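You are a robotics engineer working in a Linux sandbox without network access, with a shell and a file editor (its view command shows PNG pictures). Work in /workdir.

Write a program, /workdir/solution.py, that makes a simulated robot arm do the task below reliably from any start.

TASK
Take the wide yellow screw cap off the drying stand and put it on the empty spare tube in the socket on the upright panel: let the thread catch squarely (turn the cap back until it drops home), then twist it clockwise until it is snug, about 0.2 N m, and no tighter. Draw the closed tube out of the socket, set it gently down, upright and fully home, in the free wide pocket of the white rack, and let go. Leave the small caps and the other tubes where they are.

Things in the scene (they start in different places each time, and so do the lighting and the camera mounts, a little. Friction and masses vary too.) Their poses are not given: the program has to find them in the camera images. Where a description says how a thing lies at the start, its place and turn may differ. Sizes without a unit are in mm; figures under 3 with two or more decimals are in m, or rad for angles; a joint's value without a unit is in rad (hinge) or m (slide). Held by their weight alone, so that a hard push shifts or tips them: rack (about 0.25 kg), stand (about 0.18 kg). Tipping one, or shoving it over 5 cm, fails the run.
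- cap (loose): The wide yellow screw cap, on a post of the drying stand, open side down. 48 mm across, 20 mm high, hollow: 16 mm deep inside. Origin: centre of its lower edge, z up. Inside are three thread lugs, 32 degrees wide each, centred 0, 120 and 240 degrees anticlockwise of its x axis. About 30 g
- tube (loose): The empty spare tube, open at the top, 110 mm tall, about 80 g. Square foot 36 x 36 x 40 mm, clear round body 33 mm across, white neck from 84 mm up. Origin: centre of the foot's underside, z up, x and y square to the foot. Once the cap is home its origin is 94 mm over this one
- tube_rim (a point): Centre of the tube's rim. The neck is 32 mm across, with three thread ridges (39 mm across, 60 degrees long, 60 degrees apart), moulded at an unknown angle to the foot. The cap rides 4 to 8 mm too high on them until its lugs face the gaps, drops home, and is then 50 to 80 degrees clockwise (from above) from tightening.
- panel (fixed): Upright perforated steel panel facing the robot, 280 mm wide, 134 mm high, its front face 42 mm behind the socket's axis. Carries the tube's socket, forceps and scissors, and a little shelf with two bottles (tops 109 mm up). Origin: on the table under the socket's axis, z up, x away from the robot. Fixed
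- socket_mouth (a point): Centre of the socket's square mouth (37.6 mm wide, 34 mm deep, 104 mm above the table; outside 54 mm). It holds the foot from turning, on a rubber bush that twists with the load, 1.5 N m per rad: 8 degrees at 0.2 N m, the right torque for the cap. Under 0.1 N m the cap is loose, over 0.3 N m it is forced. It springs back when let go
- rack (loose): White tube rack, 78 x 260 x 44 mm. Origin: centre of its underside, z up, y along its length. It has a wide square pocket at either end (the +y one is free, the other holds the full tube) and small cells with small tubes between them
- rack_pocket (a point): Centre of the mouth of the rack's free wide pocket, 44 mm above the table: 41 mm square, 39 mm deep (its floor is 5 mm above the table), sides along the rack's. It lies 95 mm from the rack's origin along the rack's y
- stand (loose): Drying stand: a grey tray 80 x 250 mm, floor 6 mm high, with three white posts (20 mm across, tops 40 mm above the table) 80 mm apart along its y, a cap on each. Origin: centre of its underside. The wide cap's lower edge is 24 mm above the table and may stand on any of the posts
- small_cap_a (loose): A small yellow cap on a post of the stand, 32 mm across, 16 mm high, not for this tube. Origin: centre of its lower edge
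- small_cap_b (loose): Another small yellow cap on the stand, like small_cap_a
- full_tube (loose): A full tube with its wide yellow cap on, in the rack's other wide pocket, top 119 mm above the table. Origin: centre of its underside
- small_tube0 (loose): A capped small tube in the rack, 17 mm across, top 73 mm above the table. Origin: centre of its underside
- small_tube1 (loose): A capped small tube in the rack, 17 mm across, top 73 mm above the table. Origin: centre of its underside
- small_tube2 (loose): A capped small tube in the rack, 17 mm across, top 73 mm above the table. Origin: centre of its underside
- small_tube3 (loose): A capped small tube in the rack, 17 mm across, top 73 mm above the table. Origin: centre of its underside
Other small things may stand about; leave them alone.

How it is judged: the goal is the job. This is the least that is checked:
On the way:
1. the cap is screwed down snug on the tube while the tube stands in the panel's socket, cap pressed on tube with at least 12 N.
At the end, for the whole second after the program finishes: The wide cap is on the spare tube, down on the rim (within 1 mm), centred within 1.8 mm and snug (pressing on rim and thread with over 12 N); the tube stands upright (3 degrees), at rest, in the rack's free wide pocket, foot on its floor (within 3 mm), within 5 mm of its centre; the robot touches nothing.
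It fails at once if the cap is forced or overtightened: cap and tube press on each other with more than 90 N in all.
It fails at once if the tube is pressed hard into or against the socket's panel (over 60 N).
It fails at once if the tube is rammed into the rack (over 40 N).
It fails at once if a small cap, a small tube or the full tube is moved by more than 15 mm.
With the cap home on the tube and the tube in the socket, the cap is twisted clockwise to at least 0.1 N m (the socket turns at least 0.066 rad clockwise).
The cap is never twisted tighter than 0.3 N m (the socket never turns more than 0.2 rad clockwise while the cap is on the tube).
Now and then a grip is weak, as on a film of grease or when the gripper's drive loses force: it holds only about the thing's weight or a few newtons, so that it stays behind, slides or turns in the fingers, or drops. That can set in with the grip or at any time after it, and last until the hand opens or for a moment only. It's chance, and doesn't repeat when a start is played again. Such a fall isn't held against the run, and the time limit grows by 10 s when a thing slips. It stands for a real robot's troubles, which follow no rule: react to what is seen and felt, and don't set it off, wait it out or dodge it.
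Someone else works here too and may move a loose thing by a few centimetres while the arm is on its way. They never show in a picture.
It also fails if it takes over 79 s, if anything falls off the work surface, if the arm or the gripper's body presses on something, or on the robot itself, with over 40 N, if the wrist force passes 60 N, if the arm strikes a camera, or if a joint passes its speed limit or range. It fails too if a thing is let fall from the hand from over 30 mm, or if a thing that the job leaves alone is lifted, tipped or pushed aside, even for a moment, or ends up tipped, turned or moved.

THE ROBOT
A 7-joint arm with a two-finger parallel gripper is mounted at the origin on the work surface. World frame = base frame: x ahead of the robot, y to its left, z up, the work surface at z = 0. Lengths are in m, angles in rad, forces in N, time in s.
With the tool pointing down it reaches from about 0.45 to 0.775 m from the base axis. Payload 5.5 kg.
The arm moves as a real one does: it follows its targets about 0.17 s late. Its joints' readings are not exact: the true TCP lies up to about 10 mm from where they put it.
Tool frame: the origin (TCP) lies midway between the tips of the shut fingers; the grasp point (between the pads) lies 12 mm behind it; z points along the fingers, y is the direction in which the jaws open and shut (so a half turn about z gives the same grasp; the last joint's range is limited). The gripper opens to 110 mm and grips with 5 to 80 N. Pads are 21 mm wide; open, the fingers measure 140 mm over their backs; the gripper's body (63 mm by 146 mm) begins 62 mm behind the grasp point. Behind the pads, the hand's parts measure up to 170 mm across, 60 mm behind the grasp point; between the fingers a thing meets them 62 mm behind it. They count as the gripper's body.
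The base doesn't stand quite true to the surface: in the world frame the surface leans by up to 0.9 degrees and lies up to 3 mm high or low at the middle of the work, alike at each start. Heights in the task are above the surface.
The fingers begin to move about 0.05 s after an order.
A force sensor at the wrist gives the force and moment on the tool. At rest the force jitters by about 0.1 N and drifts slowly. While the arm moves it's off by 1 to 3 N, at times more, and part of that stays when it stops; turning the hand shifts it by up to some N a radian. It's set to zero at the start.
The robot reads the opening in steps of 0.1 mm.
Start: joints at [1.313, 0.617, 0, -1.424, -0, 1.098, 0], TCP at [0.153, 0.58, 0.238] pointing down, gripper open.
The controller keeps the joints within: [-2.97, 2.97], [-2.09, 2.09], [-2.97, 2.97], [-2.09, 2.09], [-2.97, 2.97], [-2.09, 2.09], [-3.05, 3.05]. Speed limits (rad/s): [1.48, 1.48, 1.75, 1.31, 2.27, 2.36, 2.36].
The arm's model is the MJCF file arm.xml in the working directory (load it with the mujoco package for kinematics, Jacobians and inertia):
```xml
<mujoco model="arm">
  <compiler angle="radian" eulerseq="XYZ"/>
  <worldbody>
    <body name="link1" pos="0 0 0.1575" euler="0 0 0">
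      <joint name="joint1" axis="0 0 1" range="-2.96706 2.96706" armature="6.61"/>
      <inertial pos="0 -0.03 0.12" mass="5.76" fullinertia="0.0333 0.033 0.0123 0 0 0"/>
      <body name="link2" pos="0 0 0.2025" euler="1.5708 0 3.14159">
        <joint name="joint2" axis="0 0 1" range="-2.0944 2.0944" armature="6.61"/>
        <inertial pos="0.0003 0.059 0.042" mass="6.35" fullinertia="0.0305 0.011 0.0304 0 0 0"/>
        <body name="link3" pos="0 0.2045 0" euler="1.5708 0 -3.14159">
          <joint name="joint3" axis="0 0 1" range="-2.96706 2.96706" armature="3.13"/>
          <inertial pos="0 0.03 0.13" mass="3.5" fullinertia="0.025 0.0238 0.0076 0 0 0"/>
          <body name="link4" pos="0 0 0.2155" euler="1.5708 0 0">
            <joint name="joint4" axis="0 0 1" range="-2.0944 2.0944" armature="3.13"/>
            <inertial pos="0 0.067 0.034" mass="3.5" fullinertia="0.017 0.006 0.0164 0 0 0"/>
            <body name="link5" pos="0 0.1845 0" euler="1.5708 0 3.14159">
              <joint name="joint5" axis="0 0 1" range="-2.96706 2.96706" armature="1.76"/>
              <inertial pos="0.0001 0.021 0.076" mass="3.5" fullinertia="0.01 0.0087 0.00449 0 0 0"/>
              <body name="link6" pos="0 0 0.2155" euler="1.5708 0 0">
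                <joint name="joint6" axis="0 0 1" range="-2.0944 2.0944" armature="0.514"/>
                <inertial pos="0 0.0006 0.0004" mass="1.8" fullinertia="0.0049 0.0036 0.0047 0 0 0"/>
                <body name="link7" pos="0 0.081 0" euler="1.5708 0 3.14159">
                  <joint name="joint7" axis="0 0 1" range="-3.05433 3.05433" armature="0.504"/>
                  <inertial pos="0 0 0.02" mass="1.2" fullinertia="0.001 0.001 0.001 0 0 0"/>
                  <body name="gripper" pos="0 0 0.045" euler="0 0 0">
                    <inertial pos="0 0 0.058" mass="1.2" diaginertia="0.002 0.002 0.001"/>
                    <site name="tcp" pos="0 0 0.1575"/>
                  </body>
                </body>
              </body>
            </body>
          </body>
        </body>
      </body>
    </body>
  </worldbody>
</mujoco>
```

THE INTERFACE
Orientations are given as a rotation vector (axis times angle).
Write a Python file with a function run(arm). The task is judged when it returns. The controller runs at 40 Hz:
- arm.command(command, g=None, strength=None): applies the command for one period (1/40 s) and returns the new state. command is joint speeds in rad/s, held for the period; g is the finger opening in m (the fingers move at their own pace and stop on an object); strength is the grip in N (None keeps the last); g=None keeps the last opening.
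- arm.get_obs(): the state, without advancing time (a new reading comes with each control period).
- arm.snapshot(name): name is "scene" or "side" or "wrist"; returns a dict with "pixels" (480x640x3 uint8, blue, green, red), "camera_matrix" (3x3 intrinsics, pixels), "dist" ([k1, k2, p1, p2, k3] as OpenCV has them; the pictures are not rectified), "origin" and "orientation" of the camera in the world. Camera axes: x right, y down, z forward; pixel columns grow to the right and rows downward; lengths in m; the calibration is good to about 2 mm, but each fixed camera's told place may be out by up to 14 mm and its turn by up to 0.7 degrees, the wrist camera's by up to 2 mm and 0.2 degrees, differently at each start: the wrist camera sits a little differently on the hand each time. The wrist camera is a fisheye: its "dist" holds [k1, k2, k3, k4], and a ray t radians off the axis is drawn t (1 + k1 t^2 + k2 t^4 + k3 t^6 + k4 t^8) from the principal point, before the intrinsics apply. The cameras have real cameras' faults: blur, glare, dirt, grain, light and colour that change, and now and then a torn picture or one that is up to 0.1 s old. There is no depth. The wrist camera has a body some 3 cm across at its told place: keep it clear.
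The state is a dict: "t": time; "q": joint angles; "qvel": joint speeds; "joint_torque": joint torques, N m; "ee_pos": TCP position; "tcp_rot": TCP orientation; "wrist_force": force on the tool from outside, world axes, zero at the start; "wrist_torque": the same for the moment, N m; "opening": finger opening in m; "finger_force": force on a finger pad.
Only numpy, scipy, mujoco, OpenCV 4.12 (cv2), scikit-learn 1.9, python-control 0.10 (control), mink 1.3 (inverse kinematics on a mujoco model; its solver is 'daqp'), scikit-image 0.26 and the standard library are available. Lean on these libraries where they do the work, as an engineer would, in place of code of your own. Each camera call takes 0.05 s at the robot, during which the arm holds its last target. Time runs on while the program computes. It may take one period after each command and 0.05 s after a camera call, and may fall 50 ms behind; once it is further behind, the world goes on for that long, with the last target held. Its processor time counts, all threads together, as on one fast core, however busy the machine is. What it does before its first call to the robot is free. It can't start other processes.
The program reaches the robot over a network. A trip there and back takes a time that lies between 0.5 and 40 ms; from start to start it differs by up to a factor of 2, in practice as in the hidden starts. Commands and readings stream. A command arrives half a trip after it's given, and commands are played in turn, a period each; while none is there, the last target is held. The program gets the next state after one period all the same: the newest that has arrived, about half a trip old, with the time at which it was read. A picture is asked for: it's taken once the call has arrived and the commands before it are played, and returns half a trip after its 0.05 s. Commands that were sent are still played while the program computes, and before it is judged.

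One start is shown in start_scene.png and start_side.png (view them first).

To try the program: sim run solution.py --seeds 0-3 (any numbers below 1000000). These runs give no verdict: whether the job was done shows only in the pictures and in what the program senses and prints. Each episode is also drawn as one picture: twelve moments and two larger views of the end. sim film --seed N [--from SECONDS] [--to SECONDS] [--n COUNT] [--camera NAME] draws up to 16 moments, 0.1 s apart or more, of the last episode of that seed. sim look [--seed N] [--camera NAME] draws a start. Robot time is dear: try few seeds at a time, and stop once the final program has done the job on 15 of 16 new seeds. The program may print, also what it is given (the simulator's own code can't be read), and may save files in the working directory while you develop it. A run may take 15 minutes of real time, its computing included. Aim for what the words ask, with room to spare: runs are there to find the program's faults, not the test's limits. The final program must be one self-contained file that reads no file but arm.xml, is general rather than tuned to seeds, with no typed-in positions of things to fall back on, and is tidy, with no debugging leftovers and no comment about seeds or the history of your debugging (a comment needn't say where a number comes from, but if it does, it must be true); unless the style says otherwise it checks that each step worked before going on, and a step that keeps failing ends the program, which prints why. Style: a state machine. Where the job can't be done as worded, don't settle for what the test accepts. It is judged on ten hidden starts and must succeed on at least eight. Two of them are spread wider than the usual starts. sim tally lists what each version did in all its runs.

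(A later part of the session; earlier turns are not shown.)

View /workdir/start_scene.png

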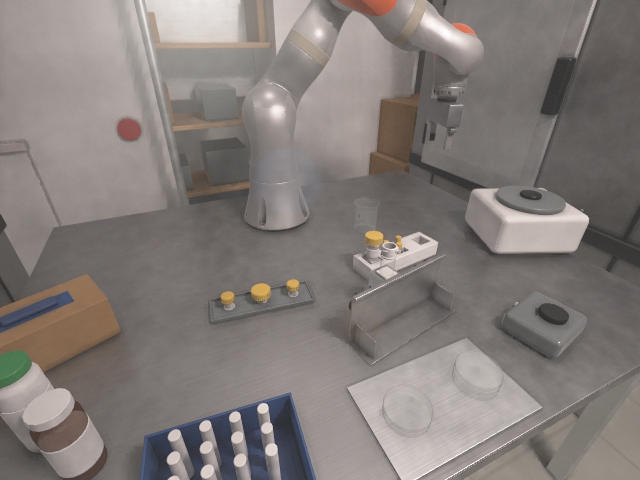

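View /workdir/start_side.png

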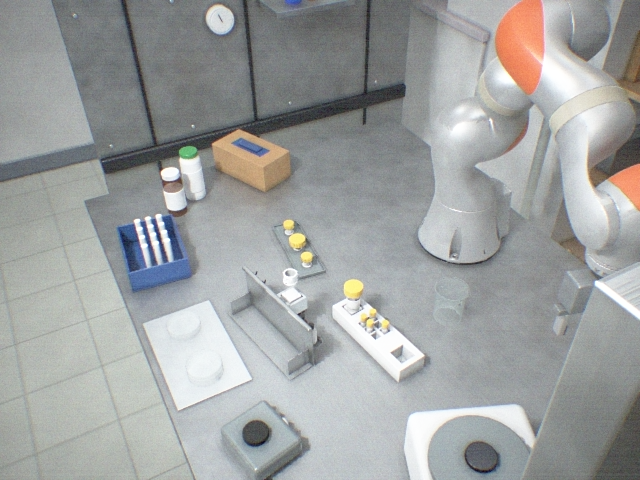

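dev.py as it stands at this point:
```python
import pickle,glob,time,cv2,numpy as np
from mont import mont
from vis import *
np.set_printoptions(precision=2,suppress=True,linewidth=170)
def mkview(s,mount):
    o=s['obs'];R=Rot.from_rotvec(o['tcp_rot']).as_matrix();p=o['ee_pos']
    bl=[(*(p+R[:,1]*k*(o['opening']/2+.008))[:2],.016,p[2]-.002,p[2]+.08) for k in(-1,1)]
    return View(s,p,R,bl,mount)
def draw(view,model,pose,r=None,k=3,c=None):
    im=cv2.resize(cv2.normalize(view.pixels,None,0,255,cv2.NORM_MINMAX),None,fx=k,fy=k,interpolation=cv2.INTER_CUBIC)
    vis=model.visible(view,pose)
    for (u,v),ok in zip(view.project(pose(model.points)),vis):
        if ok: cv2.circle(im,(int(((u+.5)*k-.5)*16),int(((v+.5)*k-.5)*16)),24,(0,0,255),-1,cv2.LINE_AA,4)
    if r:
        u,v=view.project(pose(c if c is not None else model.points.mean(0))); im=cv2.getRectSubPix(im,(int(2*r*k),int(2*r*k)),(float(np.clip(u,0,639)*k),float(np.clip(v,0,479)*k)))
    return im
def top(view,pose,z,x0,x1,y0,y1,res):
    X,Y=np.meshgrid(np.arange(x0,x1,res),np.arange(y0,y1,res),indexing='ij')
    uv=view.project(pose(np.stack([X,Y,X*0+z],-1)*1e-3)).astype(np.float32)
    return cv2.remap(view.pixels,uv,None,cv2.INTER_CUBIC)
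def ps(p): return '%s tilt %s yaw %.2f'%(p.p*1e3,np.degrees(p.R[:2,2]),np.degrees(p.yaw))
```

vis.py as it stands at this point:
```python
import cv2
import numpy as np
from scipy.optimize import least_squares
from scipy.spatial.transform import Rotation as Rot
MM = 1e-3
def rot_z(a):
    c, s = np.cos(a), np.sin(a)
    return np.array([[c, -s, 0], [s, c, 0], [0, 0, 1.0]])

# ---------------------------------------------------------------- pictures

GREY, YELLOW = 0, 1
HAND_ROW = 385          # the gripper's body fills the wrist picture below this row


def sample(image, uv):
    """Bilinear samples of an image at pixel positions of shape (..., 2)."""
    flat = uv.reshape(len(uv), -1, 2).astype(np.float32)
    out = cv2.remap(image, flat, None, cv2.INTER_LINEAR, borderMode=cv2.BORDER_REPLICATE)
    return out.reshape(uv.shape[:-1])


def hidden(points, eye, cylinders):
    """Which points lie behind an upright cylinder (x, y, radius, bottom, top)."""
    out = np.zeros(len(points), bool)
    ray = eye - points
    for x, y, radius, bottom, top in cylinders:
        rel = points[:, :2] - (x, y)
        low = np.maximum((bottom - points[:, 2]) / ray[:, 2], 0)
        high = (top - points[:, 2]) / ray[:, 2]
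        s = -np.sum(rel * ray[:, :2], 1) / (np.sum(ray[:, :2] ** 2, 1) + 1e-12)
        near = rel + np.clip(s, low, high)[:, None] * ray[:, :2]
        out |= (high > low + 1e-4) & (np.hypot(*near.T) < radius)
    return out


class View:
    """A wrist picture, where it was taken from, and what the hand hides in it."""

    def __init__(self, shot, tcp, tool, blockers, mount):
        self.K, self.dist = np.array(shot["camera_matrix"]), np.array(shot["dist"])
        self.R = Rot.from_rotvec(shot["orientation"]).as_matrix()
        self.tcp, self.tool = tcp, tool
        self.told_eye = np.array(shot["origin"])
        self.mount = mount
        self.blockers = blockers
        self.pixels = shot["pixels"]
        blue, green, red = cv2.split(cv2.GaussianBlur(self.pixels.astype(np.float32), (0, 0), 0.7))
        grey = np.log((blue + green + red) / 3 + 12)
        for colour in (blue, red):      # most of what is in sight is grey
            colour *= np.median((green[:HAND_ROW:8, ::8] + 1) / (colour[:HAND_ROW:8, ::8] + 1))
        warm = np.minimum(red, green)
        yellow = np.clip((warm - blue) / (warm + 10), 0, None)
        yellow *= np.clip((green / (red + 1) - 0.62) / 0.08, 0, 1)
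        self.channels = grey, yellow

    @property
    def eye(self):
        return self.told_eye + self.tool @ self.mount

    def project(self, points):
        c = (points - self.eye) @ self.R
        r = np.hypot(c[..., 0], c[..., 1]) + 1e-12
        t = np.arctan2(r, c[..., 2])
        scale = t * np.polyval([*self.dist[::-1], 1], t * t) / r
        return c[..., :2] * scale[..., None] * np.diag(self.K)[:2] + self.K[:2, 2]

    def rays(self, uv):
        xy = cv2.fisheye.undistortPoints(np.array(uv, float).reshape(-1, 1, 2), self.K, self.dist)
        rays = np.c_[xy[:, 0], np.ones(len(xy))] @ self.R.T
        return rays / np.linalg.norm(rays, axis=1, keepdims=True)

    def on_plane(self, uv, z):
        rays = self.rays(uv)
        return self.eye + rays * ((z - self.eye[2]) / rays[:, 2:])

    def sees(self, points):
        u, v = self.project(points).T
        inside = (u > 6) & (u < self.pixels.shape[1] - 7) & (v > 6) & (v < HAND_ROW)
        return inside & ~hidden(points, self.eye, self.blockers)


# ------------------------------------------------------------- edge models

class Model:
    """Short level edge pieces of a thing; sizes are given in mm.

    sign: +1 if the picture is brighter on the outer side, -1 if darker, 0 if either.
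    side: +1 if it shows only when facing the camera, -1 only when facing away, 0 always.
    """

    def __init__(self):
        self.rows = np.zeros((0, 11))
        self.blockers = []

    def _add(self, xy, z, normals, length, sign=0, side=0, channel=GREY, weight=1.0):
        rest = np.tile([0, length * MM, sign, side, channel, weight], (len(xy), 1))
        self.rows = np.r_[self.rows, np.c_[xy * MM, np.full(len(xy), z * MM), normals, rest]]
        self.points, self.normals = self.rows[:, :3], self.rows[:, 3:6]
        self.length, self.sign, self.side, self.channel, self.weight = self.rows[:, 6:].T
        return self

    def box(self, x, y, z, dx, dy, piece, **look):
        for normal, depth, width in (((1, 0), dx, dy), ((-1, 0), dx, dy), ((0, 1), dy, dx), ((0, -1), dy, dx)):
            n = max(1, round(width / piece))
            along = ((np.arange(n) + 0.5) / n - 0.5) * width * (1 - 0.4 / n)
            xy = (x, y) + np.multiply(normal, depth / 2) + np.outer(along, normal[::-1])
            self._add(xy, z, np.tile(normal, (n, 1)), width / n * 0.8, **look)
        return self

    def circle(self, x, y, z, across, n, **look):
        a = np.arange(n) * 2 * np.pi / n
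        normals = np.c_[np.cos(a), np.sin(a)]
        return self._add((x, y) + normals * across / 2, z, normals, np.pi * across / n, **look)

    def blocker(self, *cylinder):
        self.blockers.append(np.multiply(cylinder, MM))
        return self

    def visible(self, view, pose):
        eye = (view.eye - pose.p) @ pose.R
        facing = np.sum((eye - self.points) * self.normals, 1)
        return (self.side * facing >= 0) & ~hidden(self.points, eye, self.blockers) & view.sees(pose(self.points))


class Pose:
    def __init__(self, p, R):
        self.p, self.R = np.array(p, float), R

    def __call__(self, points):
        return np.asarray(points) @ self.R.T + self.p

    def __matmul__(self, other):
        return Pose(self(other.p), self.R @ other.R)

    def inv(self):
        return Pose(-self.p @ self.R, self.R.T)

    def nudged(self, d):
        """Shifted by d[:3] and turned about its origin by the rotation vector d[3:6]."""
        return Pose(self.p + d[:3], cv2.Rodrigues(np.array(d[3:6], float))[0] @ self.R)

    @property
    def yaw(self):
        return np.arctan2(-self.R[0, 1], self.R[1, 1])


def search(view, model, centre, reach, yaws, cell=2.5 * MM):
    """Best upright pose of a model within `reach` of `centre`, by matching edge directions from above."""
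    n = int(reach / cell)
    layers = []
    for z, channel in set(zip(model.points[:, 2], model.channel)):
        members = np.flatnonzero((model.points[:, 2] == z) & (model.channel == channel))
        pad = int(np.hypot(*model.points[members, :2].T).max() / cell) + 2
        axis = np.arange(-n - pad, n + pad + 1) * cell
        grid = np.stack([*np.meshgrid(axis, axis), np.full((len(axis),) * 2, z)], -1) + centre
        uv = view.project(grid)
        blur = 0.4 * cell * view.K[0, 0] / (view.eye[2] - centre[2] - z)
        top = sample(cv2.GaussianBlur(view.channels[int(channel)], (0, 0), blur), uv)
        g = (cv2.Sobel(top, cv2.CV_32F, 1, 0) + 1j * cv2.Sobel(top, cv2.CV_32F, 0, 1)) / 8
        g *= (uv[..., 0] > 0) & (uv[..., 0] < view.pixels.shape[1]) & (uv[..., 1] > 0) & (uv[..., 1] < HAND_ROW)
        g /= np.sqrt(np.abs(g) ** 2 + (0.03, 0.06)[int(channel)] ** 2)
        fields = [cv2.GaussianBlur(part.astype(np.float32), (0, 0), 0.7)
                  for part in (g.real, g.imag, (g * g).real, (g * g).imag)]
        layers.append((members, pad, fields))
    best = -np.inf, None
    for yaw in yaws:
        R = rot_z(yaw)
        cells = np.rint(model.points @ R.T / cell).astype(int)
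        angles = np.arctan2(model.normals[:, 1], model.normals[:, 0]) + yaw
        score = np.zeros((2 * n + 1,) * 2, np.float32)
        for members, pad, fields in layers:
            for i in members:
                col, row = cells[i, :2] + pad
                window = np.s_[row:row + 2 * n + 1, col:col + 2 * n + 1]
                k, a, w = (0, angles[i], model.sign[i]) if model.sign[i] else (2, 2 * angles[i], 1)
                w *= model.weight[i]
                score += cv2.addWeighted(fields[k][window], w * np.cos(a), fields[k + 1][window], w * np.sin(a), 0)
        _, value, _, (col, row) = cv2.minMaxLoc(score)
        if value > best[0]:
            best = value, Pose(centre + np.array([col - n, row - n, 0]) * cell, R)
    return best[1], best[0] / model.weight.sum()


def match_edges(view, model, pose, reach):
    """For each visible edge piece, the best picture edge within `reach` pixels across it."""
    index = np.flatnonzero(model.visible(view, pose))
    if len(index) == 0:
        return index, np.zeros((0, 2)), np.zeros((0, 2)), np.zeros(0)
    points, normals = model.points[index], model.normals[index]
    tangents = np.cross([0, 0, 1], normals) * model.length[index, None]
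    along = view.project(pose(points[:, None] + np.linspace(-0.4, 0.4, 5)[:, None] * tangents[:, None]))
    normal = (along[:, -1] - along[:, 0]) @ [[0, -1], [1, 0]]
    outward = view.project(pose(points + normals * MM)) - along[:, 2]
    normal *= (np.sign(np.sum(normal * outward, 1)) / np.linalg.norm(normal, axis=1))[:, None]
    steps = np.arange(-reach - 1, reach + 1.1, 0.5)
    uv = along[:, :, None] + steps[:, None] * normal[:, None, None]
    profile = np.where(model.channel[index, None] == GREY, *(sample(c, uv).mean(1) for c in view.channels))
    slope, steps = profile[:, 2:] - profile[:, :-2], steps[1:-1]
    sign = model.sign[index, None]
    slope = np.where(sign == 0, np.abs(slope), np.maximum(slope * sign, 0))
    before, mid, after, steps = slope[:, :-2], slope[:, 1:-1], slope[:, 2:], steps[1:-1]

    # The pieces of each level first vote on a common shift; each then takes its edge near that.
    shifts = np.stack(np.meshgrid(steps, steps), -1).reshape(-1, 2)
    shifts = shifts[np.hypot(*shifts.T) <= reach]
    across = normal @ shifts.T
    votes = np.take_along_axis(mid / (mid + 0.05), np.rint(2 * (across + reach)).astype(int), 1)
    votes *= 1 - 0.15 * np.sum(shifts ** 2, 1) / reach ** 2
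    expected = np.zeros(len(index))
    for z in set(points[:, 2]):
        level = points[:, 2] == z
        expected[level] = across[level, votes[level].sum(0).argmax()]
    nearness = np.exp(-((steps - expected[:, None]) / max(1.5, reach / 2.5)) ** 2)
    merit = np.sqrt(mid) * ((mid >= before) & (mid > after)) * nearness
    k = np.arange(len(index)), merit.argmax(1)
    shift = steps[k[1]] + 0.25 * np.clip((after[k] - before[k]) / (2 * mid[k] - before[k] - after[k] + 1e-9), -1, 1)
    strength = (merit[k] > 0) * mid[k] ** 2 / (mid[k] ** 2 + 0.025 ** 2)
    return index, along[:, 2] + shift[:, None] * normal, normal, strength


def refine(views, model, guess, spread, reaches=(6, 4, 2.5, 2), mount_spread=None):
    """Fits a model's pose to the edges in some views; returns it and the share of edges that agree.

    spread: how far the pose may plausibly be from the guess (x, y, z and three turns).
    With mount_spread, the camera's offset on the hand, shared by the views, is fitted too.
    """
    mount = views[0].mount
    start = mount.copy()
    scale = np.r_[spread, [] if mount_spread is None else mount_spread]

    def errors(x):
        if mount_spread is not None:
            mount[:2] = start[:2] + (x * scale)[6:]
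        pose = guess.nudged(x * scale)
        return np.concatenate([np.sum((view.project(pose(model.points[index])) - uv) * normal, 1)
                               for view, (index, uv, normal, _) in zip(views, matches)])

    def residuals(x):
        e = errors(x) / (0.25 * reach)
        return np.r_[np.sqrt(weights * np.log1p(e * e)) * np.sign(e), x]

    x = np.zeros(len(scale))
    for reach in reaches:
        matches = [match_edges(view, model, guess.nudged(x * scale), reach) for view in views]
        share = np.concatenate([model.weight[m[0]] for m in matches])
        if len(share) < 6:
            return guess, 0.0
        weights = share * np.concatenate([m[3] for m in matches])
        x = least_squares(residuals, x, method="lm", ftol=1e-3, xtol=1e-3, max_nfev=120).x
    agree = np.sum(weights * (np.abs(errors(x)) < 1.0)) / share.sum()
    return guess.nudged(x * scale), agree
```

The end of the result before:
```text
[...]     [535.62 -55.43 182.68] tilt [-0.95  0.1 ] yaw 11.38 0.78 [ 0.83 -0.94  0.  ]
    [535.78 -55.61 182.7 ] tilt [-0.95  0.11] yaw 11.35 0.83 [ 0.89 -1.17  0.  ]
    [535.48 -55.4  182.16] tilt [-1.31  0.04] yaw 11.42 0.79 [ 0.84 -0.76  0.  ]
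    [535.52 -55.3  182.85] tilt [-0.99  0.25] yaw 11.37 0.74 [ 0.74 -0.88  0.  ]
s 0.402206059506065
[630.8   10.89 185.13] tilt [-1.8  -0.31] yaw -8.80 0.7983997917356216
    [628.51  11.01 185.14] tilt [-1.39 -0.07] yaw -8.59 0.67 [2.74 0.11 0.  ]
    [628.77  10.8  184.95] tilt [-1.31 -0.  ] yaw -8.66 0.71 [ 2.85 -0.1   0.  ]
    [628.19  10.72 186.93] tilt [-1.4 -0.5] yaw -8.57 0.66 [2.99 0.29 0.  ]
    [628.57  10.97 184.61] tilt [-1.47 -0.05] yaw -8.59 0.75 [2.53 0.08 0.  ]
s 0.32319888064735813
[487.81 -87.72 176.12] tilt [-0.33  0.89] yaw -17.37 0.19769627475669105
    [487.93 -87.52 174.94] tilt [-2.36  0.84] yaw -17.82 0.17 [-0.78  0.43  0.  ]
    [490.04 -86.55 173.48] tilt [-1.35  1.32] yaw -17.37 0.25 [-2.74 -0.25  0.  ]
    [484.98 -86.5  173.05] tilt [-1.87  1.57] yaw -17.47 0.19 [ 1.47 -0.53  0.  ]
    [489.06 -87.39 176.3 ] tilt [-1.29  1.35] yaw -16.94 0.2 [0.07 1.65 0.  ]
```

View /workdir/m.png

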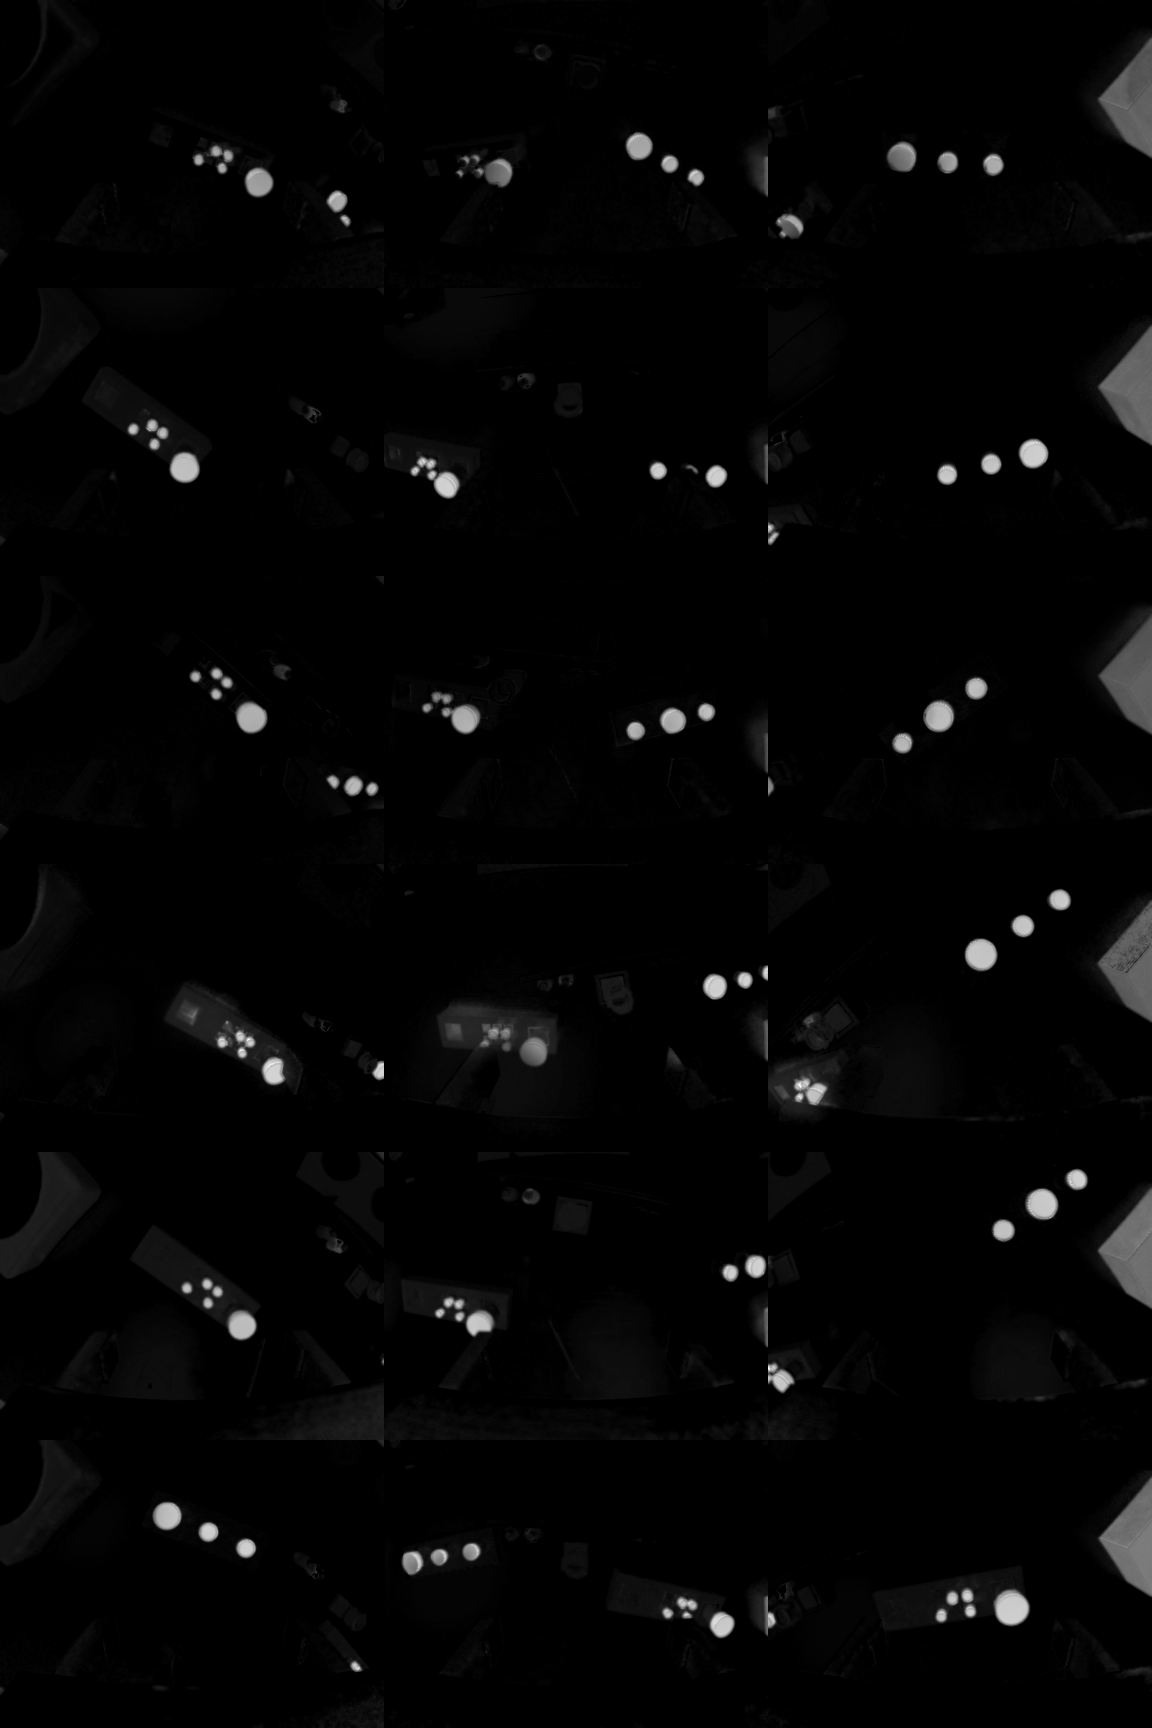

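```bash
cd /workdir; python - <<'E'
s=open('vis.py').read()
a=s.index("        warm = np.minimum(red, green)"); b=s.index("    @property\n    def eye")
s=s[:a]+"""        warm = np.minimum(red, green)
        yellow = np.clip(warm - blue, 0, None) * np.clip((green / (red + 1) - 0.6) / 0.06, 0, 1)
        self.yellow_mask = (yellow > 0.25 * (warm + 10)).astype(np.uint8)
        level = cv2.blur(cv2.dilate(warm, np.ones((21, 21))), (15, 15))
        self.channels = grey, yellow / (level + 10)

"""+s[b:]
s=s.replace('''def search(view, model, centre, reach, yaws, cell=2.5 * MM):
    """Best upright pose of a model within `reach` of `centre`, by matching edge directions from above."""''','''def search(view, model, centre, reach, yaws, count, cell=2.5 * MM):
    """The likeliest upright poses of a model around `centre`, by matching edge directions from above."""''')
s=s.replace("    best = -np.inf, None\n","    scores = []\n")
s=s.replace("if model.sign[i] else (2,","if model.channel[i] == YELLOW else (2,")
a=s.index("        _, value, _, (col, row) = cv2.minMaxLoc(score)"); b=s.index("def match_edges")
s=s[:a]+"""        scores.append(score)
    best, which = np.max(scores, 0), np.argmax(scores, 0)
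    poses = []
    for _ in range(count):
        col, row = cv2.minMaxLoc(best)[3]
        poses.append(Pose(centre + np.array([col - n, row - n, 0]) * cell, rot_z(yaws[which[row, col]])))
        cv2.circle(best, (col, row), 3, -1e9, -1)
    return poses


"""+s[b:]
s+='''

def find_caps(view, table):
    """Upright wide caps in a view, found from its yellow patches: (pose of the lower edge, agreement)."""
    count, labels, stats, centres = cv2.connectedComponentsWithStats(
        cv2.morphologyEx(view.yellow_mask[:HAND_ROW], cv2.MORPH_OPEN, np.ones((5, 5))))
    caps = []
    for stat, centre in zip(stats[1:], centres[1:]):
        ray = view.rays(centre)[0]
        steep = -ray[2]
        outline = np.pi * 0.024 ** 2 * steep + 0.048 * 0.020 * np.sqrt(1 - steep ** 2)
        distance = view.K[0, 0] * np.sqrt(outline / stat[cv2.CC_STAT_AREA])
        guess = Pose(view.eye + ray * distance - (0, 0, 0.010), table.R)
        if -0.05 < table.inv()(guess.p)[2] < 0.22:
            caps.append(refine([view], CAP, guess, [0.02, 0.02, 0.03, 1e-4, 1e-4, 1e-4], (6, 3, 2)))
    return caps

CAP=Model().circle(0,0,20,47.5,32,sign=-1,side=-1,channel=YELLOW).circle(0,0,0,47.5,32,sign=-1,side=1,channel=YELLOW)
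'''
open('vis.py','w').write(s)
E
cat > t.py <<'E'
from dev import *
D=[pickle.load(open(f,'rb'))[0] for f in sorted(glob.glob('d/sv_*'))]
P=Model().box(0,0,-76,54,54,9).box(0,0,-76,39.6,39.6,8,sign=1).circle(0,0,0,32,20,sign=-1).circle(0,0,0,26,16,sign=1).box(47,0,-46,10,280,20,weight=.5).blocker(0,0,19,-26,-1)
RK=Model().box(0,0,0,41,41,7,sign=1).box(0,-95,0,78,260,16,weight=.7).circle(0,-190,75,48,16,sign=-1,side=-1,channel=YELLOW).blocker(0,-190,24,55,74)
ims=[];tops=[]
for d in D:
    m=np.zeros(3);V=[mkview(s,m) for s in d[2:]]
    c=[refine([V[2]],P,p,[.005,.005,.01,.02,.02,.05]) for p in search(V[2],P,np.array([.58,0,.18]),.18,np.radians(np.arange(-36,37,3)),4)]
    print([round(a,2) for p,a in c]); p0=max(c,key=lambda x:x[1])[0]
    p,a=refine(V[4:7],P,p0,[.005,.005,.01,.02,.02,.05],mount_spread=[.0015,.0015]);print('   ',ps(p),round(a,2),m*1e3)
    T=Pose(p([0,0,-.18]),p.R)
    for i in (1,2,3,7):
        for c,a in find_caps(V[i],T):
            h=T.inv()(c.p)[2]
            print('      ',i,c.p*1e3,round(h*1e3,1),round(a,2))
            if h>.08 and a>.5 and i!=2:
                best=None
                r=search(V[i],RK,np.array([c.p[0],c.p[1]+.19,c.p[2]-.055]),.12,np.radians(np.arange(-40,41,1.5)),1)[0]
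                r,a=refine([V[i]],RK,Pose(r.p,Rot.align_vectors([T.R[:,2]],[[0,0,1]])[0].as_matrix()@r.R),[.005,.005,.01,.003,.003,.05]); print('           rack',ps(r),a,T.inv()(r.p)[2]*1e3)
                ims.append(draw(V[i],RK,r,150,2))
                tops.append(np.hstack([top(V[i],r,z,-50,50,-240,50,1/3) for z in (0,29)]))
cv2.imwrite('m.png',mont(ims,3))
f=lambda T:cv2.normalize(np.mean([np.log(t+10.) for t in T],0),None,0,255,cv2.NORM_MINMAX).astype(np.uint8)
cv2.imwrite('m2.png',np.vstack([f(tops)]+[f([t]) for t in tops[:3]]))
E
python t.py
```

View /workdir/m.png

View /workdir/m2.png

```text
[np.float64(0.63), np.float64(0.39), np.float64(0.42), np.float64(0.5)]
    [614.36  -8.07 185.27] tilt [-1.08  0.15] yaw -10.04 0.57 [0.65 0.69 0.  ]
       1 [448.41 141.    89.98] 88.3 0.83
           rack [425.35 333.99  42.15] tilt [-0.91  0.16] yaw 8.02 0.8585843628465031 41.39203466451224
       1 [ 472.5  -128.71    7.35] 4.5 0.91
       2 [ 470.57 -122.86    9.98] 7.2 0.89
       2 [401.85 176.07 -16.56] -17.3 0.37
       3 [ 471.54 -119.18   19.67] 16.8 0.7
       3 [402.03 299.83 -36.42] -36.8 0.32
[np.float64(0.78), np.float64(0.42), np.float64(0.36), np.float64(0.41)]
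    [563.3   15.25 185.33] tilt [-0.96  0.24] yaw 3.28 0.77 [2.22 0.28 0.  ]
       1 [389.82 260.91  90.43] 89.0 0.82
           rack [422.85 451.13  44.33] tilt [-0.79  0.18] yaw -8.34 0.9679143724582701 43.19677176476846
       2 [ 357.78 -339.67    3.98] 0.6 0.93
       2 [390.21 262.23  95.66] 94.3 0.88
       3 [ 492.73 -411.79  233.91] 228.0 0.21
       3 [ 359.63 -330.87   12.51] 9.2 0.92
[np.float64(0.83), np.float64(0.23), np.float64(0.66), np.float64(0.38)]
    [566.78 105.88 184.06] tilt [-1.15  0.26] yaw -7.89 0.72 [0.56 1.01 0.  ]
       1 [506.46 198.05  92.32] 89.9 0.81
           rack [546.64 387.11  43.67] tilt [-1.07  0.26] yaw -11.61 0.9348726218790393 41.29487535124997
       1 [ 473.75 -213.14   -1.4 ] -5.0 0.89
       2 [484.74 232.14  38.12] 36.3 0.47
       2 [ 473.25 -198.12    8.32] 4.8 0.9
       3 [ 472.08 -189.96    7.37] 3.9 0.72
       7 [505.84 197.3   94.89] 92.5 0.85
           rack [546.42 386.02  43.45] tilt [-1.2   0.16] yaw -11.80 0.6785486719504946 41.07811459566637
[np.float64(0.85), np.float64(0.61), np.float64(0.71), np.float64(0.38)]
    [535.62 -55.44 182.65] tilt [-0.94  0.1 ] yaw 11.38 0.78 [ 0.83 -0.94  0.  ]
       1 [420.23  78.63  91.57] 91.1 0.91
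           rack [427.04 272.3   41.08] tilt [-0.86  0.06] yaw -1.35 0.9727838939212936 40.81056764080705
       2 [ 525.2  -296.39   12.36] 9.5 0.91
       2 [364.48  99.7  -24.79] -24.3 0.19
       3 [ 523.96 -291.9    14.89] 12.0 0.93
       3 [417.52 147.05  29.94] 29.6 0.14
[np.float64(0.8), np.float64(0.4), np.float64(0.42), np.float64(0.33)]
    [628.51  11.01 185.14] tilt [-1.39 -0.07] yaw -8.59 0.67 [2.74 0.11 0.  ]
       1 [446.65 176.87  87.14] 86.2 0.77
           rack [476.08 369.26  40.43] tilt [-1.31 -0.07] yaw -7.89 0.7707424101257978 38.583945152530724
       2 [ 547.43 -416.95    9.39] 6.8 0.82
       2 [444.5  181.23  88.81] 88.0 0.7
       3 [ 546.62 -410.37   16.52] 14.0 0.73
       3 [423.74 257.65  32.64] 32.2 0.48
[np.float64(0.77), np.float64(0.72), np.float64(0.44), np.float64(0.26)]
    [549.72   7.43 182.46] tilt [-1.12  0.13] yaw -4.50 0.76 [3.23 0.97 0.  ]
       1 [524.86 374.71   8.46] 7.3 0.92
       2 [522.12 385.95   3.08] 2.0 0.7
       2 [ 412.67 -289.62   90.45] 90.0 0.87
       3 [ 413.05 -286.99   95.91] 95.5 0.77
           rack [ 455.66 -101.7    44.  ] tilt [-1.01  0.18] yaw -12.05 0.8934283824508513 43.165067465034134
       7 [525.3  373.44  14.7 ] 13.6 0.65
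```

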